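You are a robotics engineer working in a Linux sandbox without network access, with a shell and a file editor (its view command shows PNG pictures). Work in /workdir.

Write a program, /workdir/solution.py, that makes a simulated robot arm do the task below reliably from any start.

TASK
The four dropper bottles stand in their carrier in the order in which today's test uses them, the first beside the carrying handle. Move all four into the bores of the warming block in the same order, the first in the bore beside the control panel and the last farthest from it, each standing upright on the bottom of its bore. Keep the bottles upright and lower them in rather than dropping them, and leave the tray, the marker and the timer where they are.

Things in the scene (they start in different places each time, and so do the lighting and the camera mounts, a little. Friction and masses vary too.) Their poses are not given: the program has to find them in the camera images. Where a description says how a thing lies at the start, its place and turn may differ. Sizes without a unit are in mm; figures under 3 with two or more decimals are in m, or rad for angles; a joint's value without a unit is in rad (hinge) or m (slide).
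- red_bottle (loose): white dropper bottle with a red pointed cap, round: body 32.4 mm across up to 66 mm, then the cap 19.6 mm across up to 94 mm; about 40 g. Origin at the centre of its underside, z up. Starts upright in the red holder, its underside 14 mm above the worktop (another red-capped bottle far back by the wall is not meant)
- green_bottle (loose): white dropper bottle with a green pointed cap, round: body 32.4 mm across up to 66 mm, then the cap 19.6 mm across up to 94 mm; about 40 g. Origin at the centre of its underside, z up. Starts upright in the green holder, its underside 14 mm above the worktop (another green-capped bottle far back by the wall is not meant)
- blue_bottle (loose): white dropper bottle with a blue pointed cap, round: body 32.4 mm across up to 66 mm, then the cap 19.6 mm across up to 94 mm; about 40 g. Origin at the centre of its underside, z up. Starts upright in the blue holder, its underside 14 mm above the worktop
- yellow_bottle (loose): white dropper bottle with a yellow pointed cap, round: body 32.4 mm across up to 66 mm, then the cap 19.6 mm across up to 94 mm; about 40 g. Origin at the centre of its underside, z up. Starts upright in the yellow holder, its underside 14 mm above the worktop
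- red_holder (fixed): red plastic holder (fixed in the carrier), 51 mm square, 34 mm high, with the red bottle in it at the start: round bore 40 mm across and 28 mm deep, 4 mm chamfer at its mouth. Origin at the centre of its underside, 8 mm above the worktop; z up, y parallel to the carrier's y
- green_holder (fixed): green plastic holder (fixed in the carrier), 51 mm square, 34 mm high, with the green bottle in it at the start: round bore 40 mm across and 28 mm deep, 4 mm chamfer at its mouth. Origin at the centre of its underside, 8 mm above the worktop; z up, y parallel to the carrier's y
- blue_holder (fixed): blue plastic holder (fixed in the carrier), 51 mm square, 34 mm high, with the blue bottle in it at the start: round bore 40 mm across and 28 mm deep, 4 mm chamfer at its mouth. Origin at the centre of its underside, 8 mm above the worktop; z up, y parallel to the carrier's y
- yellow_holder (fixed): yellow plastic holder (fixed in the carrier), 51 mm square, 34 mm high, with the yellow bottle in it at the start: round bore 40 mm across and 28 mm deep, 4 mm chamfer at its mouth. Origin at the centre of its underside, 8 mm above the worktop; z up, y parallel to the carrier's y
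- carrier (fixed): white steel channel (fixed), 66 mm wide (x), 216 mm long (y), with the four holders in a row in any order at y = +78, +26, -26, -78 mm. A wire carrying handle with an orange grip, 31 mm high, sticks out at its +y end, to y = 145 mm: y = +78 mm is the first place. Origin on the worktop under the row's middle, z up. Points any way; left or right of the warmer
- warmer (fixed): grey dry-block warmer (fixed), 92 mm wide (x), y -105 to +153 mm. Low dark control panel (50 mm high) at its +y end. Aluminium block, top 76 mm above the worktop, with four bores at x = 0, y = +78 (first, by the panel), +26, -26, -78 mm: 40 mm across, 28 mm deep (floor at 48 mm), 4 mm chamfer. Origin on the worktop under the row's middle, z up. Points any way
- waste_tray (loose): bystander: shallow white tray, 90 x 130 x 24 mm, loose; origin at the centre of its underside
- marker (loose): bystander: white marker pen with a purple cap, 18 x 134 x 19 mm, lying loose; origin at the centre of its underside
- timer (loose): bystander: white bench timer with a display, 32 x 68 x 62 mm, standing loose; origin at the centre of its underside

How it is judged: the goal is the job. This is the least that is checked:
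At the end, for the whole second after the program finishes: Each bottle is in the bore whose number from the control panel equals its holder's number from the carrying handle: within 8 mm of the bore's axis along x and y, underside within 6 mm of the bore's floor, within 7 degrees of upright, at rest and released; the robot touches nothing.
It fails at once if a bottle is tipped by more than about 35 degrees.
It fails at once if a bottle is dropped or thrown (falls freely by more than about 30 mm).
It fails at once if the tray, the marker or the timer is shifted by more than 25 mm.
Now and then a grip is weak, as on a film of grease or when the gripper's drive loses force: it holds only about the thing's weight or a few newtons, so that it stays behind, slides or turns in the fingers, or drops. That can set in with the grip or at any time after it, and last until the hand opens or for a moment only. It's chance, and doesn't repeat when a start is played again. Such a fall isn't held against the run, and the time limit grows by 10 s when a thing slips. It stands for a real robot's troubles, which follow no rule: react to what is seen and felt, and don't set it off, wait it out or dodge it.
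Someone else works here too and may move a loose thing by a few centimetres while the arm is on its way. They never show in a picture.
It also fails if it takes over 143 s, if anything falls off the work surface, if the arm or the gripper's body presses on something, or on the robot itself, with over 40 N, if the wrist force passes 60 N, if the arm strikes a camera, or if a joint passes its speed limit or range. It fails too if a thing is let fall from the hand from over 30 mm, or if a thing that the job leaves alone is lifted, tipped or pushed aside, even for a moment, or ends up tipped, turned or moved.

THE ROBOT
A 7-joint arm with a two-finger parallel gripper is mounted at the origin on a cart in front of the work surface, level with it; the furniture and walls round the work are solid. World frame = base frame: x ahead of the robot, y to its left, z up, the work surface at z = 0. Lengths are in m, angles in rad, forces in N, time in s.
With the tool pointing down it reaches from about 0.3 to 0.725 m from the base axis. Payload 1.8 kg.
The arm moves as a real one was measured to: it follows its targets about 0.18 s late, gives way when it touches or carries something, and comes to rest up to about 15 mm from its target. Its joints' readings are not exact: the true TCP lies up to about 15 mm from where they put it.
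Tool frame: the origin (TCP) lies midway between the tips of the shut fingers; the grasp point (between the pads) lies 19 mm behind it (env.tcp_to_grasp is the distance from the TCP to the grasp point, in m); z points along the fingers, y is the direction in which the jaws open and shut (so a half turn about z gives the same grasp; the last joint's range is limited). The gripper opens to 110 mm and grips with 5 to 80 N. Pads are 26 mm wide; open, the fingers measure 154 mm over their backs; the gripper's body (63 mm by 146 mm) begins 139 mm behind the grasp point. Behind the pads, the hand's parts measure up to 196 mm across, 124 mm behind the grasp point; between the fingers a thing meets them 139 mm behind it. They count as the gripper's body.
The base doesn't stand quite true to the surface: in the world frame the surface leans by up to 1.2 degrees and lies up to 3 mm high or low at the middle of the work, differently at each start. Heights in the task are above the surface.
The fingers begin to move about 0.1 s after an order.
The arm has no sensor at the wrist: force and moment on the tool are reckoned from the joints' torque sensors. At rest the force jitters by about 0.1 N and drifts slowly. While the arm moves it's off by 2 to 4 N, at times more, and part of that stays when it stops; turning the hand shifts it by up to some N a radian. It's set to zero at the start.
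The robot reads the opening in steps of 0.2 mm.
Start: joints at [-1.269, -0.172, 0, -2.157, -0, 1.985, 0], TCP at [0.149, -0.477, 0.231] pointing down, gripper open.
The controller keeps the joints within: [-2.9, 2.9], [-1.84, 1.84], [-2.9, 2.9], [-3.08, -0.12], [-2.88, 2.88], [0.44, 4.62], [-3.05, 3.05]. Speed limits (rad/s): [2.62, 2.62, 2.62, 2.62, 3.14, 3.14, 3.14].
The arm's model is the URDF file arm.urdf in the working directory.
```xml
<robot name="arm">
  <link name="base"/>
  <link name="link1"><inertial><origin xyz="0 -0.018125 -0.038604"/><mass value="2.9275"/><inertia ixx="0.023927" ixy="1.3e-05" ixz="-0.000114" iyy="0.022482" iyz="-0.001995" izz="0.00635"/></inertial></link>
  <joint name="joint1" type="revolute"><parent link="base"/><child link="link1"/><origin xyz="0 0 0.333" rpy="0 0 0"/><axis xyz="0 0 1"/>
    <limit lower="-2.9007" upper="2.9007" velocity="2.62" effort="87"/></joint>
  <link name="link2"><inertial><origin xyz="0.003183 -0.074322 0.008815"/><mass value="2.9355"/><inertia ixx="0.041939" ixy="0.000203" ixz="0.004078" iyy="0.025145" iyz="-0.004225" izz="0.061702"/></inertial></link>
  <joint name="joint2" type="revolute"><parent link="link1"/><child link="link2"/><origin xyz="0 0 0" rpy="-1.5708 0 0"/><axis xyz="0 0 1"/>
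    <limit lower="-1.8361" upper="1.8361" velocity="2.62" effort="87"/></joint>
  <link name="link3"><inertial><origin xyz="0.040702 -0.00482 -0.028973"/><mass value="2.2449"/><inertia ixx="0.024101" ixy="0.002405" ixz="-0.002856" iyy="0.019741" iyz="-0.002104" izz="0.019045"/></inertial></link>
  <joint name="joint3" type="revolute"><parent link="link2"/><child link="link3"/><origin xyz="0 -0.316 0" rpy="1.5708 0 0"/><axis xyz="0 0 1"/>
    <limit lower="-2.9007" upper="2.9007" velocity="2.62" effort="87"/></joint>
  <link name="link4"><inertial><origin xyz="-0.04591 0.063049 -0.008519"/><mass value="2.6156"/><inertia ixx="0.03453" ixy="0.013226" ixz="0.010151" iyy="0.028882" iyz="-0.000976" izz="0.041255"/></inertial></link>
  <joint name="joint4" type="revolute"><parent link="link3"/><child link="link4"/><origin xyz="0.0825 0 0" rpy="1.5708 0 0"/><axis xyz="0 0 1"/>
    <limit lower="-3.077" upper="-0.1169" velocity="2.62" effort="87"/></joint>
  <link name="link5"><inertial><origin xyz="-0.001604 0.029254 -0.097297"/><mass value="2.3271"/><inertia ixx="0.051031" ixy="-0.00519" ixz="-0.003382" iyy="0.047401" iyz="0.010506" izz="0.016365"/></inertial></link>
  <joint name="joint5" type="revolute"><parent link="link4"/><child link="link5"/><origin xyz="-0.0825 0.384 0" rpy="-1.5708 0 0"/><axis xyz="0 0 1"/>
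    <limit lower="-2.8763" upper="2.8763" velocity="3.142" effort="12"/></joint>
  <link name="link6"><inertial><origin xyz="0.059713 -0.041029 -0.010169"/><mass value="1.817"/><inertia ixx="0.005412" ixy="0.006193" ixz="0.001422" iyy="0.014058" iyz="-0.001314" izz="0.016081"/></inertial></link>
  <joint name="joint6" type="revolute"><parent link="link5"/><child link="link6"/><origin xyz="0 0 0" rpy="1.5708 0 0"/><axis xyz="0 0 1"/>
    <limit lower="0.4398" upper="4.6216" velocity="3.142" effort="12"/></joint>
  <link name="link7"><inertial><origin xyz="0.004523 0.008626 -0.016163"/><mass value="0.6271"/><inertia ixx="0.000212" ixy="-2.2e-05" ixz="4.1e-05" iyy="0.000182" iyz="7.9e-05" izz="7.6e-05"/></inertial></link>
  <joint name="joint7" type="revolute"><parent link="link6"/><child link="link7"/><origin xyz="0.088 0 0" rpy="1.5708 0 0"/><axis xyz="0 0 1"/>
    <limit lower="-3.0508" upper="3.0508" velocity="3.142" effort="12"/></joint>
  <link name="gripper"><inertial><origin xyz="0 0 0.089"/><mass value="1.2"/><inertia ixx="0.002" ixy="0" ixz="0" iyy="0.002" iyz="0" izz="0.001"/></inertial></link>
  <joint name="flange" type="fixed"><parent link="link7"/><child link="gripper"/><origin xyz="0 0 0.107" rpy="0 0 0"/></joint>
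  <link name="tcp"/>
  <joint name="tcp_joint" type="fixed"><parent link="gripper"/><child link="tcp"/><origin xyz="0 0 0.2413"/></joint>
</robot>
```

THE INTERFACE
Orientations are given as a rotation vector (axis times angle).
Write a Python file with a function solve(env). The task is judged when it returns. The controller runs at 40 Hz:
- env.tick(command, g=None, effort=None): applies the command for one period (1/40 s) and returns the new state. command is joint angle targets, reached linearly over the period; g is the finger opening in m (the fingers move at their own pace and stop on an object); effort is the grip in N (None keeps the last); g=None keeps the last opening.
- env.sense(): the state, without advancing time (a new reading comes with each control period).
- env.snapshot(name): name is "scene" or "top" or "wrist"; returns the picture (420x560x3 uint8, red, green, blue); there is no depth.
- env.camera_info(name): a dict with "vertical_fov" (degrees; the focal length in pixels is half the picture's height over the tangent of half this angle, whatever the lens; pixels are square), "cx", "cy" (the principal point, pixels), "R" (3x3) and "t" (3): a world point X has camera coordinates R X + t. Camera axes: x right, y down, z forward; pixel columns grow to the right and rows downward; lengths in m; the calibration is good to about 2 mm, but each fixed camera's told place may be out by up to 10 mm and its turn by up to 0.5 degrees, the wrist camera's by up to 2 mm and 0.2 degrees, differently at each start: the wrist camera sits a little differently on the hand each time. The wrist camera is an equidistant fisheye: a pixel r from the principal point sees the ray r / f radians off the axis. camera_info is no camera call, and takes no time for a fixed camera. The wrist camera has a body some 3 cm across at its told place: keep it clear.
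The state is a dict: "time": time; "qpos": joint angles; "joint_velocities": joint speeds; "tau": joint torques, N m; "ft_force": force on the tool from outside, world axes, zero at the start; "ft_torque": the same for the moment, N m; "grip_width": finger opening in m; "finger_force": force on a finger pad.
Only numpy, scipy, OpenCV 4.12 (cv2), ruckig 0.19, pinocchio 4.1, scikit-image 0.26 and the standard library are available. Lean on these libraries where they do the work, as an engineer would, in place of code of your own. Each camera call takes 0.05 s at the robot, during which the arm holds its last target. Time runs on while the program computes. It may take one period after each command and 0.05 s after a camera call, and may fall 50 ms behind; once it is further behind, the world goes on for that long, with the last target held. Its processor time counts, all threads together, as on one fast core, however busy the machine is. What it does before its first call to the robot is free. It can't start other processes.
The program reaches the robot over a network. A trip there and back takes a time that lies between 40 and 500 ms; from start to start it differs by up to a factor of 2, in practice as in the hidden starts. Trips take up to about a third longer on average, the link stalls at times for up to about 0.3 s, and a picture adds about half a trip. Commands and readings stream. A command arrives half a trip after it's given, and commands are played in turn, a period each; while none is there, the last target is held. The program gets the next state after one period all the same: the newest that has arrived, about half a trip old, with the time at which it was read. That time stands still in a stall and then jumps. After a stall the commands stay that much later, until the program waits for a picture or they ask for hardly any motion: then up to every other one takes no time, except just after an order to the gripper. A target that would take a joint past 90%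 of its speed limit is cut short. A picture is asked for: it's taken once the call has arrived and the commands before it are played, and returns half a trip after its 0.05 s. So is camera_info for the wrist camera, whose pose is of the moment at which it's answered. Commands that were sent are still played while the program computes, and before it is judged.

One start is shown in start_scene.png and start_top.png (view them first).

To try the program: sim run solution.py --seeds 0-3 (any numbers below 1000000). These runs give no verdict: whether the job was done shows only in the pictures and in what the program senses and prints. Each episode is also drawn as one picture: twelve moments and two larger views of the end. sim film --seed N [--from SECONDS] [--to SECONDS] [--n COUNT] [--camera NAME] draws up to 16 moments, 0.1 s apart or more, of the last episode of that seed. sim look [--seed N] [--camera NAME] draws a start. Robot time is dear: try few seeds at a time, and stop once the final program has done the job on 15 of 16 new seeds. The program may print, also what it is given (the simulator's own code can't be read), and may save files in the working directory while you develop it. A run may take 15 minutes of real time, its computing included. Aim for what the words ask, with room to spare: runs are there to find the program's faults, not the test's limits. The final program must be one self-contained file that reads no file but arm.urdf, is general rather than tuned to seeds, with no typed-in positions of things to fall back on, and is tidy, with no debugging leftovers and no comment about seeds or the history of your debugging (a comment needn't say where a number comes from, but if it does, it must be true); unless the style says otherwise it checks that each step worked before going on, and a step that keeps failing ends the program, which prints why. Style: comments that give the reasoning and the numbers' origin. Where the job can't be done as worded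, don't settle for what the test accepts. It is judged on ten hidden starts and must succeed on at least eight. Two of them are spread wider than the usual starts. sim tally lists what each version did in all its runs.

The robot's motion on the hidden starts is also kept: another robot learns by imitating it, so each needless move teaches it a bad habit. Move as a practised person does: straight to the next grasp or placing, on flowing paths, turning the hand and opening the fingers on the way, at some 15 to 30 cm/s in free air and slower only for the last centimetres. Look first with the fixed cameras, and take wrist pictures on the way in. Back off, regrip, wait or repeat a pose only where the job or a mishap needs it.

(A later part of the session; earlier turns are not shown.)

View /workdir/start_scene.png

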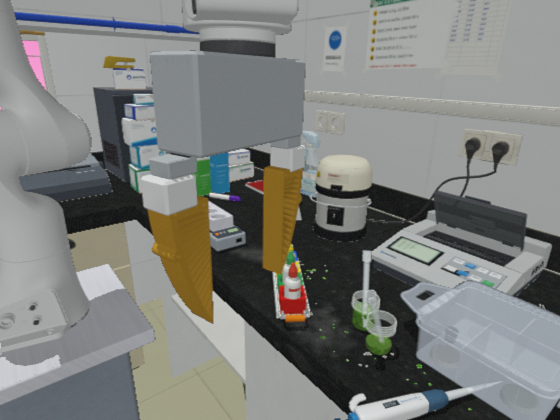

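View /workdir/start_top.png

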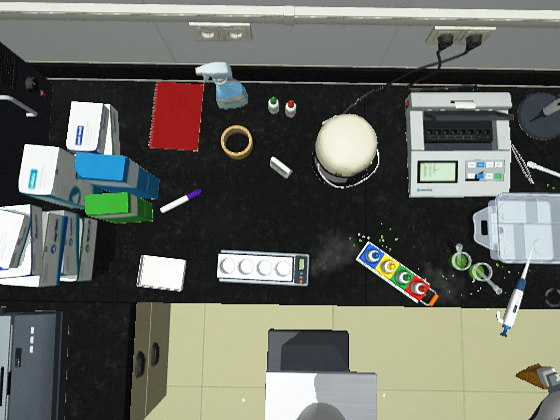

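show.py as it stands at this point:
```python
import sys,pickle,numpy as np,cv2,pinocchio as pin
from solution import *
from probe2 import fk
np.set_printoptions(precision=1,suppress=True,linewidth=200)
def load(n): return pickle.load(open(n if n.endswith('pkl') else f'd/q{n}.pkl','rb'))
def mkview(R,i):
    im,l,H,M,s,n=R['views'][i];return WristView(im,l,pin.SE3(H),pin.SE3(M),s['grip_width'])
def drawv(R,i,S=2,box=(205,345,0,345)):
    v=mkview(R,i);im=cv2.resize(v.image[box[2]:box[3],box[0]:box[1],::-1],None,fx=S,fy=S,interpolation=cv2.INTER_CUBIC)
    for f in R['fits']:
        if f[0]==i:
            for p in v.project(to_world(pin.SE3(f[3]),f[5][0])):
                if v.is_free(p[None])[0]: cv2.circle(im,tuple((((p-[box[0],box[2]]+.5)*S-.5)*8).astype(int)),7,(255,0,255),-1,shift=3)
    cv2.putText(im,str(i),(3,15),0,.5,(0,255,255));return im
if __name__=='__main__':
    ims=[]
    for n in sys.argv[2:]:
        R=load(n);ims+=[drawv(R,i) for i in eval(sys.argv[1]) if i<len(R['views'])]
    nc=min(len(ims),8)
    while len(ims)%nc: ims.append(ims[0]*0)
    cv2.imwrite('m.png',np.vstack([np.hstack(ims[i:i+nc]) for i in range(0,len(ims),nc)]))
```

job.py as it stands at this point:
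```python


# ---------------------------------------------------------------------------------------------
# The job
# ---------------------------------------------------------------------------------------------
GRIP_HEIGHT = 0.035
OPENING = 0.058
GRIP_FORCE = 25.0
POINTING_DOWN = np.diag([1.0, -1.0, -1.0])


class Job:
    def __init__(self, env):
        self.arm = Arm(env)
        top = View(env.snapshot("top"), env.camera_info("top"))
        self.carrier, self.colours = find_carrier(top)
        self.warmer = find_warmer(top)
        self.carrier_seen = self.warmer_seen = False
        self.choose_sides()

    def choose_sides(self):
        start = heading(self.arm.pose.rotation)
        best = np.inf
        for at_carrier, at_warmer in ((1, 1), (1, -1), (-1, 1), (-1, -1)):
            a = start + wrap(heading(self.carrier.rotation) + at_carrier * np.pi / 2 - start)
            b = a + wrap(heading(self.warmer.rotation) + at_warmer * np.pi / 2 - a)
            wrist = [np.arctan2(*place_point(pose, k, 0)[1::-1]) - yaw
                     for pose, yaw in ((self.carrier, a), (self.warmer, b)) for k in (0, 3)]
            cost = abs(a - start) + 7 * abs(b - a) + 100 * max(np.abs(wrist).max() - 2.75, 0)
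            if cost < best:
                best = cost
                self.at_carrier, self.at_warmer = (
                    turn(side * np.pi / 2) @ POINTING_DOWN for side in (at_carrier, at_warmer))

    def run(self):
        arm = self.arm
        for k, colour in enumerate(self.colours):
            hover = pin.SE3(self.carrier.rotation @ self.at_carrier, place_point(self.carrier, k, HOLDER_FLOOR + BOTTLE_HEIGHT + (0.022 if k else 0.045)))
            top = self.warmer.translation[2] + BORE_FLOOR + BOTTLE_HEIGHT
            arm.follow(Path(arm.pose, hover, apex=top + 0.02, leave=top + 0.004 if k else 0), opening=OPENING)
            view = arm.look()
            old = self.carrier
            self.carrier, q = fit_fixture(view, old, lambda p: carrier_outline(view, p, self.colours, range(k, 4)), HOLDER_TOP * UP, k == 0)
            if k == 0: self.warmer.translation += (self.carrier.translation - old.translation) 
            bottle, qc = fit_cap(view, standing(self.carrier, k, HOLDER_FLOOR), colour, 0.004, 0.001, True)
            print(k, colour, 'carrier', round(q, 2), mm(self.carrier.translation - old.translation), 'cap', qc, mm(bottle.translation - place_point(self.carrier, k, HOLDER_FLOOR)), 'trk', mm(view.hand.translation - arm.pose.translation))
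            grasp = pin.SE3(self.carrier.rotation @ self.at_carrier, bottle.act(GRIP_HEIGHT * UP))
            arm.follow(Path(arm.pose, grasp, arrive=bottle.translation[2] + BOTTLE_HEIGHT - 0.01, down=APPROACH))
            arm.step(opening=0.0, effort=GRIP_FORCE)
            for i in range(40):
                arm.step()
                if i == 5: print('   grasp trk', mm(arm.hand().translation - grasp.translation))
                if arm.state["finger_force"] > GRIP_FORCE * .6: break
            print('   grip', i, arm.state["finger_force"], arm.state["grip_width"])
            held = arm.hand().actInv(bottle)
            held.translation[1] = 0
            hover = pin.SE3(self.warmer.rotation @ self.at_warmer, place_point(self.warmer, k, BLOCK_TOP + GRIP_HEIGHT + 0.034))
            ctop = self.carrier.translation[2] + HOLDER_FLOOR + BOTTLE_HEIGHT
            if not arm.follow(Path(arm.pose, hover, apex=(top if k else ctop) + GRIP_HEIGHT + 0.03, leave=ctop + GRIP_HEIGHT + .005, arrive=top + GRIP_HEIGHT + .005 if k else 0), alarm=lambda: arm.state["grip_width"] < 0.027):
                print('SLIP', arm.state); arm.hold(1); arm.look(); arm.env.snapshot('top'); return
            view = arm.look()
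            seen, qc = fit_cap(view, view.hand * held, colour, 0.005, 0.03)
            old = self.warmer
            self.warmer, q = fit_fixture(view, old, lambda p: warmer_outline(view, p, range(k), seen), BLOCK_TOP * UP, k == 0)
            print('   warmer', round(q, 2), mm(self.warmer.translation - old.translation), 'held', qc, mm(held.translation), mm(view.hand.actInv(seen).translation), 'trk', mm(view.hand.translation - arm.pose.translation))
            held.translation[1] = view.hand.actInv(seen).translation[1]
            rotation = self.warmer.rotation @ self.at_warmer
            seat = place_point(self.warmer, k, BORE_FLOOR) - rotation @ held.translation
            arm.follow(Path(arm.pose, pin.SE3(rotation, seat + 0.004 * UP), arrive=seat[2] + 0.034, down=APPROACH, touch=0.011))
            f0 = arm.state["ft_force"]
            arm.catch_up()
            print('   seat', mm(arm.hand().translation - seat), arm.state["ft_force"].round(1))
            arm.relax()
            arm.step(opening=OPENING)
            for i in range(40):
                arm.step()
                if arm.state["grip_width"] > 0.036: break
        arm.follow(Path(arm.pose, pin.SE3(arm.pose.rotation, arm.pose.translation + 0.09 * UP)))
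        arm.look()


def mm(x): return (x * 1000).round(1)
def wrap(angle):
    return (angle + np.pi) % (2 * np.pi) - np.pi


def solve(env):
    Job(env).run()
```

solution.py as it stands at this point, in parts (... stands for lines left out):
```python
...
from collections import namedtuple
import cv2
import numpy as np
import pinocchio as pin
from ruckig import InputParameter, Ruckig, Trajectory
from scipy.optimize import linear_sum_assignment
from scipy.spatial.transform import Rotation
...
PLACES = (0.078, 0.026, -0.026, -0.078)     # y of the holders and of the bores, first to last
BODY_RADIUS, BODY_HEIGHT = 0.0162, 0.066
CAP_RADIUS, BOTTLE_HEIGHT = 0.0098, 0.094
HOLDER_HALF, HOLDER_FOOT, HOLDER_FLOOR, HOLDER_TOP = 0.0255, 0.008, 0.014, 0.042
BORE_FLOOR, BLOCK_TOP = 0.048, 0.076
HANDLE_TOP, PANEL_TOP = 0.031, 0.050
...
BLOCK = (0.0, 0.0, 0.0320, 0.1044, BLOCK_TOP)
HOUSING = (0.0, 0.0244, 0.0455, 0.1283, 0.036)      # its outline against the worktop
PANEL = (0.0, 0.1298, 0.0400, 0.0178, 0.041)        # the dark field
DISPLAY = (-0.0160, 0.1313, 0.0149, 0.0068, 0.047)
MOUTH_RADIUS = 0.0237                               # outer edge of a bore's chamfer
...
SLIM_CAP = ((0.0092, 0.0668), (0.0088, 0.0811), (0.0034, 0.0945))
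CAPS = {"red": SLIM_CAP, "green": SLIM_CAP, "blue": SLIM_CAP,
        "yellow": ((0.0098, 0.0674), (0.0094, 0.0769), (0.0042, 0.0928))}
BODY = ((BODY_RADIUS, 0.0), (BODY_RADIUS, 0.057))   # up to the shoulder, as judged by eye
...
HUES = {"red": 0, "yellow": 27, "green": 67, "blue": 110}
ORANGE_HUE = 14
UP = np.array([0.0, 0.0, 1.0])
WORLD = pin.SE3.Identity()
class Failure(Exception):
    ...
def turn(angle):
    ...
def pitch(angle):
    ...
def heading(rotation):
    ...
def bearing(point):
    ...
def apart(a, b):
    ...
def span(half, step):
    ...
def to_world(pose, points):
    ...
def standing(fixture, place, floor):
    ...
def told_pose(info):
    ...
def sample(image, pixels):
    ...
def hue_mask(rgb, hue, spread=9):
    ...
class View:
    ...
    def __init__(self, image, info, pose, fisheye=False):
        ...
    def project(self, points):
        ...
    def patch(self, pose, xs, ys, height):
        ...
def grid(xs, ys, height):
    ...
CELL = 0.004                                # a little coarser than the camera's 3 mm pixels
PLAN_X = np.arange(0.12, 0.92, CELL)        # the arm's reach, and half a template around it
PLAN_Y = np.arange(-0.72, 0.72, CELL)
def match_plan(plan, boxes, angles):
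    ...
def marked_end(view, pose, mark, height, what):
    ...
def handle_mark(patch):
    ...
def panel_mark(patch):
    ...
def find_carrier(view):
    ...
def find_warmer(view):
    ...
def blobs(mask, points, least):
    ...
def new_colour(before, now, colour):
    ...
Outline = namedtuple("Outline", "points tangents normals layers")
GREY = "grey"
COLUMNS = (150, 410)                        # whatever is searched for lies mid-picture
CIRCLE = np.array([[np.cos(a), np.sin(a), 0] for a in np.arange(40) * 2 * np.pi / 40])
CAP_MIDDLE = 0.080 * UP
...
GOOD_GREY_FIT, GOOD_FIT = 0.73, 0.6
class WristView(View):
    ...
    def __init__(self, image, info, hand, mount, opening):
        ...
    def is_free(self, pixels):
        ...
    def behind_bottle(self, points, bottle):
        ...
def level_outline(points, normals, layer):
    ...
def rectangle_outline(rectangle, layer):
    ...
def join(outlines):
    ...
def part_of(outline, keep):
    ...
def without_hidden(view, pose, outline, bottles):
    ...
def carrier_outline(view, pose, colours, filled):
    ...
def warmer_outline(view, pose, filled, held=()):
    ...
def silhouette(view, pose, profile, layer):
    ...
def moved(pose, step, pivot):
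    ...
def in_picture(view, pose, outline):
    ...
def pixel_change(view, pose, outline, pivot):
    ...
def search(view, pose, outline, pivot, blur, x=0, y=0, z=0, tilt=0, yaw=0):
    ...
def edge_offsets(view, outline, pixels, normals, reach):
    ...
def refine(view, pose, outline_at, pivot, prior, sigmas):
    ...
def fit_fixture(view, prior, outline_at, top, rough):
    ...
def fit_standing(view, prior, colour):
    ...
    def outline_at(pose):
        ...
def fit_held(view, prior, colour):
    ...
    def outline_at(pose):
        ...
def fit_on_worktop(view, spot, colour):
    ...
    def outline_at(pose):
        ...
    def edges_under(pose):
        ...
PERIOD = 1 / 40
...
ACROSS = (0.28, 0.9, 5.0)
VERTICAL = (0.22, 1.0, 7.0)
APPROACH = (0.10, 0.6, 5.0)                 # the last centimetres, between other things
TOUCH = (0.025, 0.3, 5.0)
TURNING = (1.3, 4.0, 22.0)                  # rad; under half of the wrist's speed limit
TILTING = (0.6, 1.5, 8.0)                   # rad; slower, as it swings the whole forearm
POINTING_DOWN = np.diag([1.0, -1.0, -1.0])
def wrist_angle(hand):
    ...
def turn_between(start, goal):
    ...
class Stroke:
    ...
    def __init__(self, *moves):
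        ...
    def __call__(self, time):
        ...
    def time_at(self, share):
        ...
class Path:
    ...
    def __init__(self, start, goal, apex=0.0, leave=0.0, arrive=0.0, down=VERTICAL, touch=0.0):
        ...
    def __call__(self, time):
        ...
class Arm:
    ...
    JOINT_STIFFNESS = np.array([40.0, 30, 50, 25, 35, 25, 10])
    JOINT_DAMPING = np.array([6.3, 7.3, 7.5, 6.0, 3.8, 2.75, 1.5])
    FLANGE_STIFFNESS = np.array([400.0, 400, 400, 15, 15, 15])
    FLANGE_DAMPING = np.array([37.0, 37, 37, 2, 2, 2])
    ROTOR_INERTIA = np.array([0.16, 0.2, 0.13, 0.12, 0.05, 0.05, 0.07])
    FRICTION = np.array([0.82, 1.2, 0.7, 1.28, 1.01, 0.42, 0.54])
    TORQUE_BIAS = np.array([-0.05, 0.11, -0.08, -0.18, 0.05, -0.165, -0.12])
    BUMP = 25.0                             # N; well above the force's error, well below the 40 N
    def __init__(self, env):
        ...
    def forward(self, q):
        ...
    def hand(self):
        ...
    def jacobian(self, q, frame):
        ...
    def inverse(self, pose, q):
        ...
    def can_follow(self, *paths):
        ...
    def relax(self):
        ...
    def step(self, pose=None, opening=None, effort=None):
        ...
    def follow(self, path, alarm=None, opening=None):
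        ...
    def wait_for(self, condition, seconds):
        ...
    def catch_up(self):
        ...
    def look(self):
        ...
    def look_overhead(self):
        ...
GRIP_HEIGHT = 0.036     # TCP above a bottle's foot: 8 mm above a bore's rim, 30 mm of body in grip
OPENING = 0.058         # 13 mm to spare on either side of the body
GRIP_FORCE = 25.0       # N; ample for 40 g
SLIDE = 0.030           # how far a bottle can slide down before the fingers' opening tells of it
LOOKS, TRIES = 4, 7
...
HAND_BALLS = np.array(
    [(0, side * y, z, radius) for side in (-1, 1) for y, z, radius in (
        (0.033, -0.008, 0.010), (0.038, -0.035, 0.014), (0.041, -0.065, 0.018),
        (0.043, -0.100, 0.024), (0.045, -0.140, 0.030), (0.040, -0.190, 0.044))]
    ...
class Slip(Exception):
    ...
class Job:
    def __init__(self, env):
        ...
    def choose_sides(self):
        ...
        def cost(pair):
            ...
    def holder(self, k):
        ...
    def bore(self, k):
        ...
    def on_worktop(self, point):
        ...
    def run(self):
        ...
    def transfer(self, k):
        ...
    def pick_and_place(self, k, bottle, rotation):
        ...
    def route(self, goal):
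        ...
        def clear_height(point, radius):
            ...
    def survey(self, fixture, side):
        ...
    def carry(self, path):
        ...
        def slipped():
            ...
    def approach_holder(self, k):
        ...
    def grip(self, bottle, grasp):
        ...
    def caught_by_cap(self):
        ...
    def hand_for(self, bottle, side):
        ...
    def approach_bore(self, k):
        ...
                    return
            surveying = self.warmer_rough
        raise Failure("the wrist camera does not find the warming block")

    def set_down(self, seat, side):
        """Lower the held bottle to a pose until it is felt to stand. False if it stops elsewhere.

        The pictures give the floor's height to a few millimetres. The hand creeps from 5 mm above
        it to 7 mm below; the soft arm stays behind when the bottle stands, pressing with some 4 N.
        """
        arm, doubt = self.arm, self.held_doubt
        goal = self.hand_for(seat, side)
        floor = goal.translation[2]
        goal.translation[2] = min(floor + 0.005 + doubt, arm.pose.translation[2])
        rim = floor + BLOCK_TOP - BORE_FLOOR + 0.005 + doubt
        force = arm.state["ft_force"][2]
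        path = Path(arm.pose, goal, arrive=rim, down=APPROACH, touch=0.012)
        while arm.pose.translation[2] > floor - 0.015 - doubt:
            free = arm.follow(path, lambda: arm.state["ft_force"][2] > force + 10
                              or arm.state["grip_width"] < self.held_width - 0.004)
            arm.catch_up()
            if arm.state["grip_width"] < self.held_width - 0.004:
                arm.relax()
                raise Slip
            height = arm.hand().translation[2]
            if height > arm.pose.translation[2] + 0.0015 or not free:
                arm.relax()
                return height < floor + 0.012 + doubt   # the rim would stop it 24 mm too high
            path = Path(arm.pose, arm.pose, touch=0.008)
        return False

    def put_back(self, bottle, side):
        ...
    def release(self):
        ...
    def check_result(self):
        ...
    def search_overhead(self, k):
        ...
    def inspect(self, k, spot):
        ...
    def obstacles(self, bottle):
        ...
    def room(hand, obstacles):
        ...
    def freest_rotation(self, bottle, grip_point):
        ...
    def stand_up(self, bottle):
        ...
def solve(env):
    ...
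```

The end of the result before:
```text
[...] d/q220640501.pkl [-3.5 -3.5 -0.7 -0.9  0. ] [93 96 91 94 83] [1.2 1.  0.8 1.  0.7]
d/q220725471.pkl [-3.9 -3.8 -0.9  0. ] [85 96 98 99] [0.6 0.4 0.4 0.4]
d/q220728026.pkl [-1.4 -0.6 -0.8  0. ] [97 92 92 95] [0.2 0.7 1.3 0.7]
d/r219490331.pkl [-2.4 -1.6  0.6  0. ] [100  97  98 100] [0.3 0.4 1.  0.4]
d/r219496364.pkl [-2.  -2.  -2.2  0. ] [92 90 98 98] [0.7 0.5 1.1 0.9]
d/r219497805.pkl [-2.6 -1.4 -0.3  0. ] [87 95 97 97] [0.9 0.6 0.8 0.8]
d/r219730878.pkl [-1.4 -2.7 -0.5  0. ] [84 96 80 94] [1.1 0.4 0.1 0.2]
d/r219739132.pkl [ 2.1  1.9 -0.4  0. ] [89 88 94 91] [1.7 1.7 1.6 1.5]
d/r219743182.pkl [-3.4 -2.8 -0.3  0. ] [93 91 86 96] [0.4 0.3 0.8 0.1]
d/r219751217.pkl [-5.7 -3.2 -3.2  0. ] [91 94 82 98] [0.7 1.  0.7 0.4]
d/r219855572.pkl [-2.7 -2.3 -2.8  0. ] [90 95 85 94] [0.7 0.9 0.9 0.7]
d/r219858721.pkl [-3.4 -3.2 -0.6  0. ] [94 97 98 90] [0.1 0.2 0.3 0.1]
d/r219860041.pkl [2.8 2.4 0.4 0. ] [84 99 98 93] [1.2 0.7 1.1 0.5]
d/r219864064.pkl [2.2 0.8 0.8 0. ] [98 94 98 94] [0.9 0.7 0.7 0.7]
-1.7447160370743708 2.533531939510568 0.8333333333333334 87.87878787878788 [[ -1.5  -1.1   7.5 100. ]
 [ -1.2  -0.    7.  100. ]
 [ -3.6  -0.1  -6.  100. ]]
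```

```bash
cd /workdir; python - <<'E'
s=open('solution.py').read()
def rep(a,b):
    global s
    assert s.count(a)==1,a
    s=s.replace(a,b)
rep('''creeps from 5 mm above
        it to 7 mm below; the soft arm stays behind when the bottle stands, pressing with some 4 N.''','''creeps from 6 mm above
        it to 5 mm below; the soft arm stays behind when the bottle stands, pressing with some 4 N.''')
rep("min(floor + 0.005 + doubt, arm","min(floor + 0.006 + doubt, arm");rep("touch=0.012","touch=0.011")
open('solution.py','w').write(s)
E
cat > f_drop.py <<'E'

def FAULT(S, g, effort):
    # open the fingers half way between the fixtures on the second carry, then shut them again
    j = S.get('job')
    if j and S['n'] == 2 and j.held is not None and 'k' not in S:
        p = S['arm'].pose.translation
        if apart(p, j.holder(1).translation) > 0.75 * apart(p, j.bore(1).translation): S['k'] = 0
    if 'k' in S:
        S['k'] += 1
        if S['k'] == 1: return 0.036, None
        if S['k'] == 10: return 0.0, None
    return g, effort
E
cat solution.py rec.py f_drop.py > dev.py; sim run dev.py --seeds 17-19
```

```text
seed 17: ran (21.47 s, 1.31 s of it while the program computed)
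  peaks (forces smoothed over 0.04 s; joint_speed as a share of its limit): {'wrist_N': 4.82, 'joint_speed': 0.41}
  printed:
       v0 fixture 1.00 [25.7, 5.4, 5.1] [0.0, 0.0, -0.0] |   v0 standing 1.00 [0.1, -0.8, -0.1] 
       v1 held 0.91 [-0.7, -0.9, -0.3] [-0.0, -0.0, 0.0] |   v1 fixture 1.00 [7.7, 8.1, 3.9] [-0.0, -2.0, -0.0] |   t 8.8 seat True [1.8, -0.7, 1.0]
       v2 fixture 0.94 [0.6, -0.9, 0.2] [0.0, -0.0, 0.0] |   v2 standing 1.00 [-0.5, -0.9, -0.1] 
    the green bottle slipped
       v3 on_worktop 0.76 [63.9, -27.3, 13.7] [-111.0, 28.0, 111.0] |standing a fallen bottle up
    Stopped: the fallen bottle lies where the hand cannot stand it up
    d/q220908594.pkl
seed 18: ran (22.3 s, 1.27 s of it while the program computed)
  peaks (forces smoothed over 0.04 s; joint_speed as a share of its limit): {'wrist_N': 5.23, 'joint_speed': 0.36}
  printed:
       v0 fixture 0.88 [-3.5, 7.4, 6.9] [0.0, 0.0, -1.0] |   v0 standing 1.00 [1.3, -0.0, 0.1] 
       v1 held 1.00 [0.5, 0.2, 0.7] [-0.0, 0.0, -0.0] |   v1 fixture 0.96 [-2.8, -9.0, -0.0] [-1.0, -2.0, 0.0] |   t 9.3 seat True [0.3, -1.1, -0.0]
       v2 fixture 0.86 [-0.6, -0.8, 0.7] [0.0, 0.0, -0.0] |   v2 standing 1.00 [1.7, -0.2, -0.0] 
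    the red bottle slipped
       v3 standing 0.00 [0.0, -1.0, -0.0] 
       fit_on_worktop None
       v4 on_worktop 0.74 [-62.7, -53.7, 11.6] [-27.0, 87.0, 27.0] |standing a fallen bottle up
    Stopped: the fallen bottle lies where the hand cannot stand it up
    d/q220914535.pkl
seed 19: ran (67.37 s, 1.49 s of it while the program computed)
  peaks (forces smoothed over 0.04 s; joint_speed as a share of its limit): {'wrist_N': 4.83, 'joint_speed': 0.55}
  printed:
       v0 fixture 0.94 [-2.5, 11.7, 6.4] [0.0, 0.0, 0.0] |   v0 standing 1.00 [1.4, -0.3, 0.0] 
       v1 held 0.97 [0.2, -1.3, 0.3] [-0.0, 0.0, -0.0] |   v1 fixture 0.98 [-8.4, -12.1, -3.7] [-0.0, -1.0, -1.0] |   t 10.3 seat True [-0.3, -0.3, -0.2]
       v2 fixture 0.96 [-0.0, -0.9, -0.4] [-0.0, 0.0, 0.0] |   v2 standing 1.00 [1.6, 0.7, 0.0] 
    the green bottle slipped
       v3 on_worktop 0.78 [56.1, 39.4, 13.2] [106.0, 35.0, -106.0] |standing a fallen bottle up
       t 33.7 seat True [-0.0, 1.9, -5.3]
       v4 on_worktop 0.80 [2.6, 5.3, -2.5] [0.0, -0.0, -0.0] |   v5 held 0.58 [3.1, -1.4, 0.5] [-0.0, 0.0, -0.0] |   v5 fixture 1.00 [-1.4, -0.3, -1.5] [0.0, 0.0, -0.0] |   t 43.6 seat True [-0.8, -0.9, -3.1]
       v6 fixture 0.93 [-0.1, 0.2, 2.4] [0.0, 0.0, 0.0] |   v6 standing 1.00 [1.6, 0.0, -0.1] 
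       v7 held 0.97 [0.5, -1.3, -0.3] [-0.0, -0.0, 0.0] |   v7 fixture 0.99 [-0.7, -0.4, -0.7] [-0.0, 0.0, 0.0] |   t 53.7 seat True [0.2, 0.8, 1.3]
       v8 fixture 0.94 [-0.1, -0.6, 0.4] [-0.0, 0.0, -0.0] |   v8 standing 1.00 [1.4, 0.1, -0.0] 
       v9 held 1.00 [0.4, -1.3, 0.1] [-0.0, 0.0, -0.0] |   v9 fixture 0.95 [-0.8, 0.2, -0.1] [0.0, 0.0, 0.0] |   t 64.6 seat True [-0.6, -0.6, 1.3]
       v10 standing 1.00 [1.2, -2.5, -0.1] 
       v10 standing 1.00 [2.3, 0.2, 0.0] 
       v10 standing 1.00 [0.8, -0.6, -0.0] 
    all four bottles are in the warmer: yellow, green, red, blue
    d/q221041135.pkl
seed 17 drawn, picture: /workdir/pics/film_27_17.png
seed 18 drawn, picture: /workdir/pics/film_27_18.png
seed 19 drawn, picture: /workdir/pics/film_27_19.png
3 run
```

View /workdir/pics/film_27_17.png

View /workdir/pics/film_27_18.png

```bash
cd /workdir; sim film --seed 19 --from 14 --to 44 --n 16; python - <<'E'
from show import *
B=(130,430,0,345)
cv2.imwrite('m.png',np.vstack([np.hstack([drawv(load(n),i,2,B) for n,i in r]) for r in [[('220908594',3),('220914535',3),('220914535',4)],[('221041135',3),('221041135',4),('221041135',5)]]]))
E
```

View /workdir/m.png

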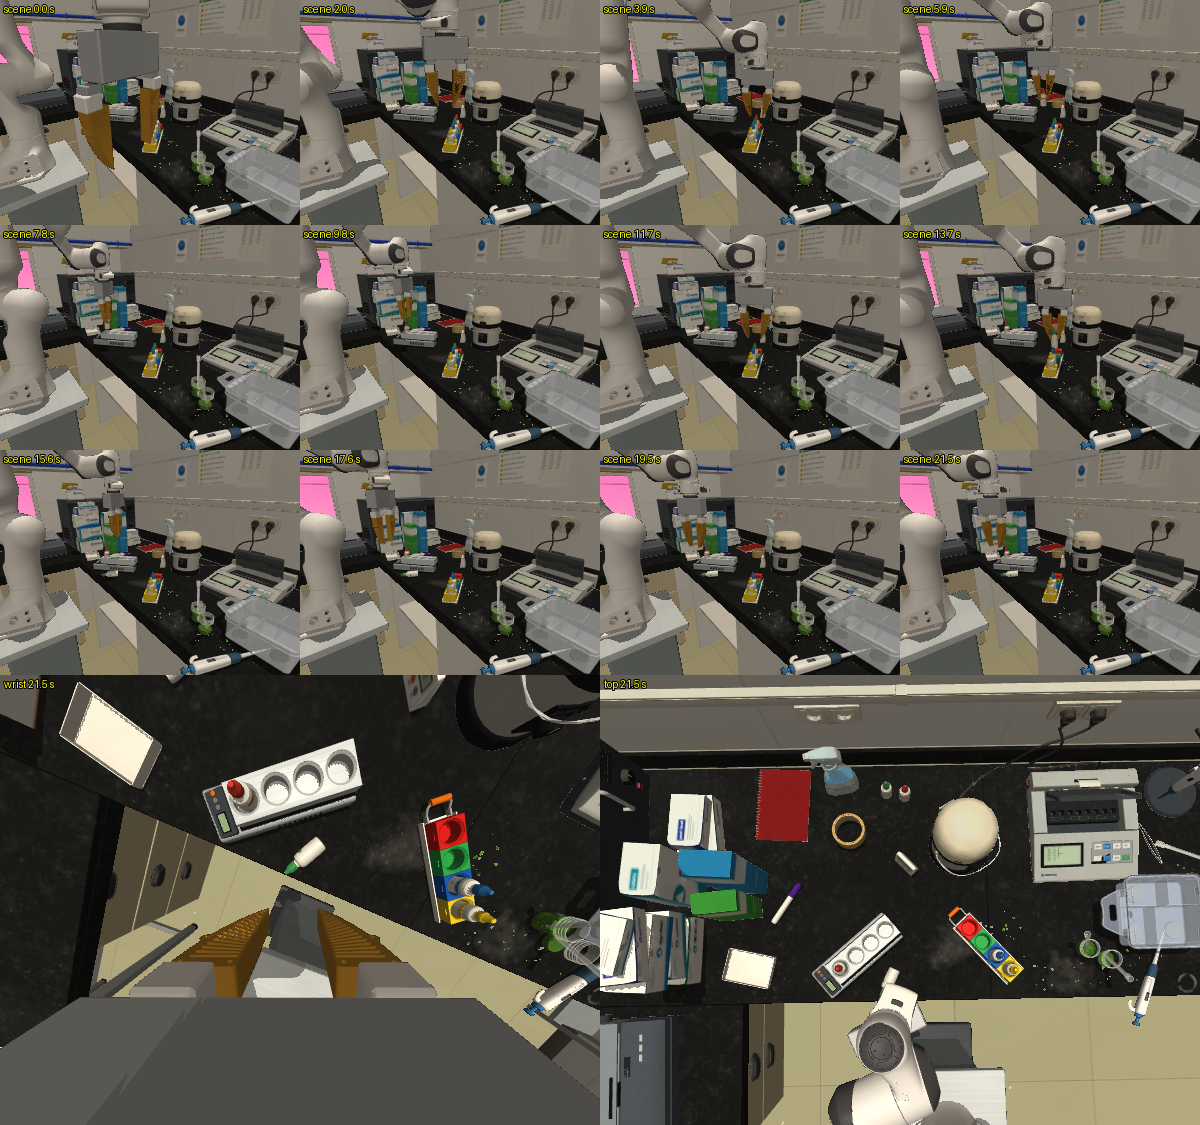

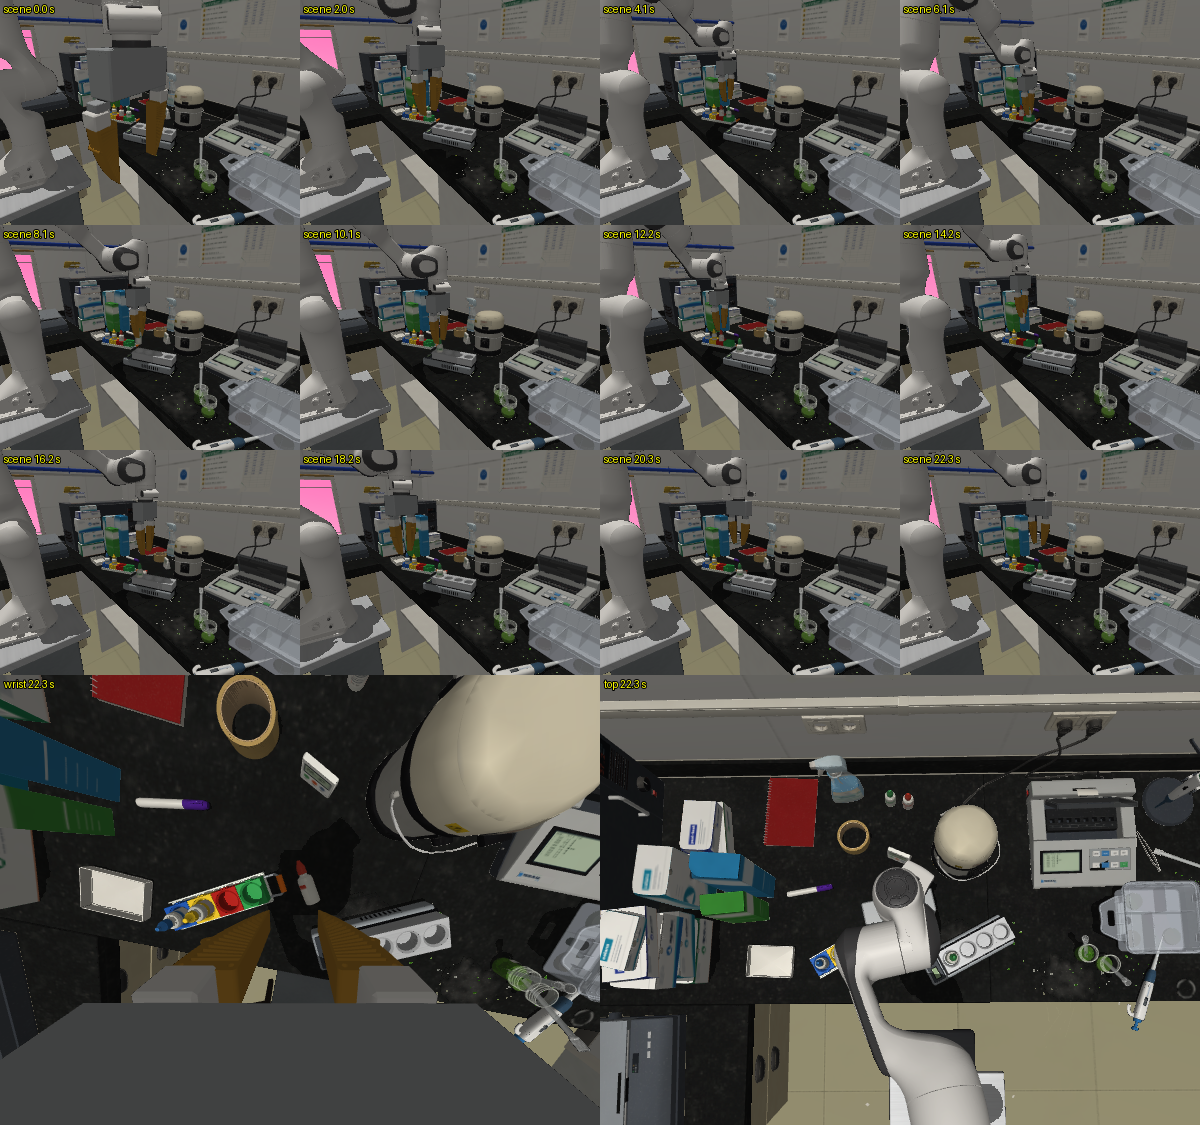

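```text
picture: /workdir/pics/part_1_19.png
```

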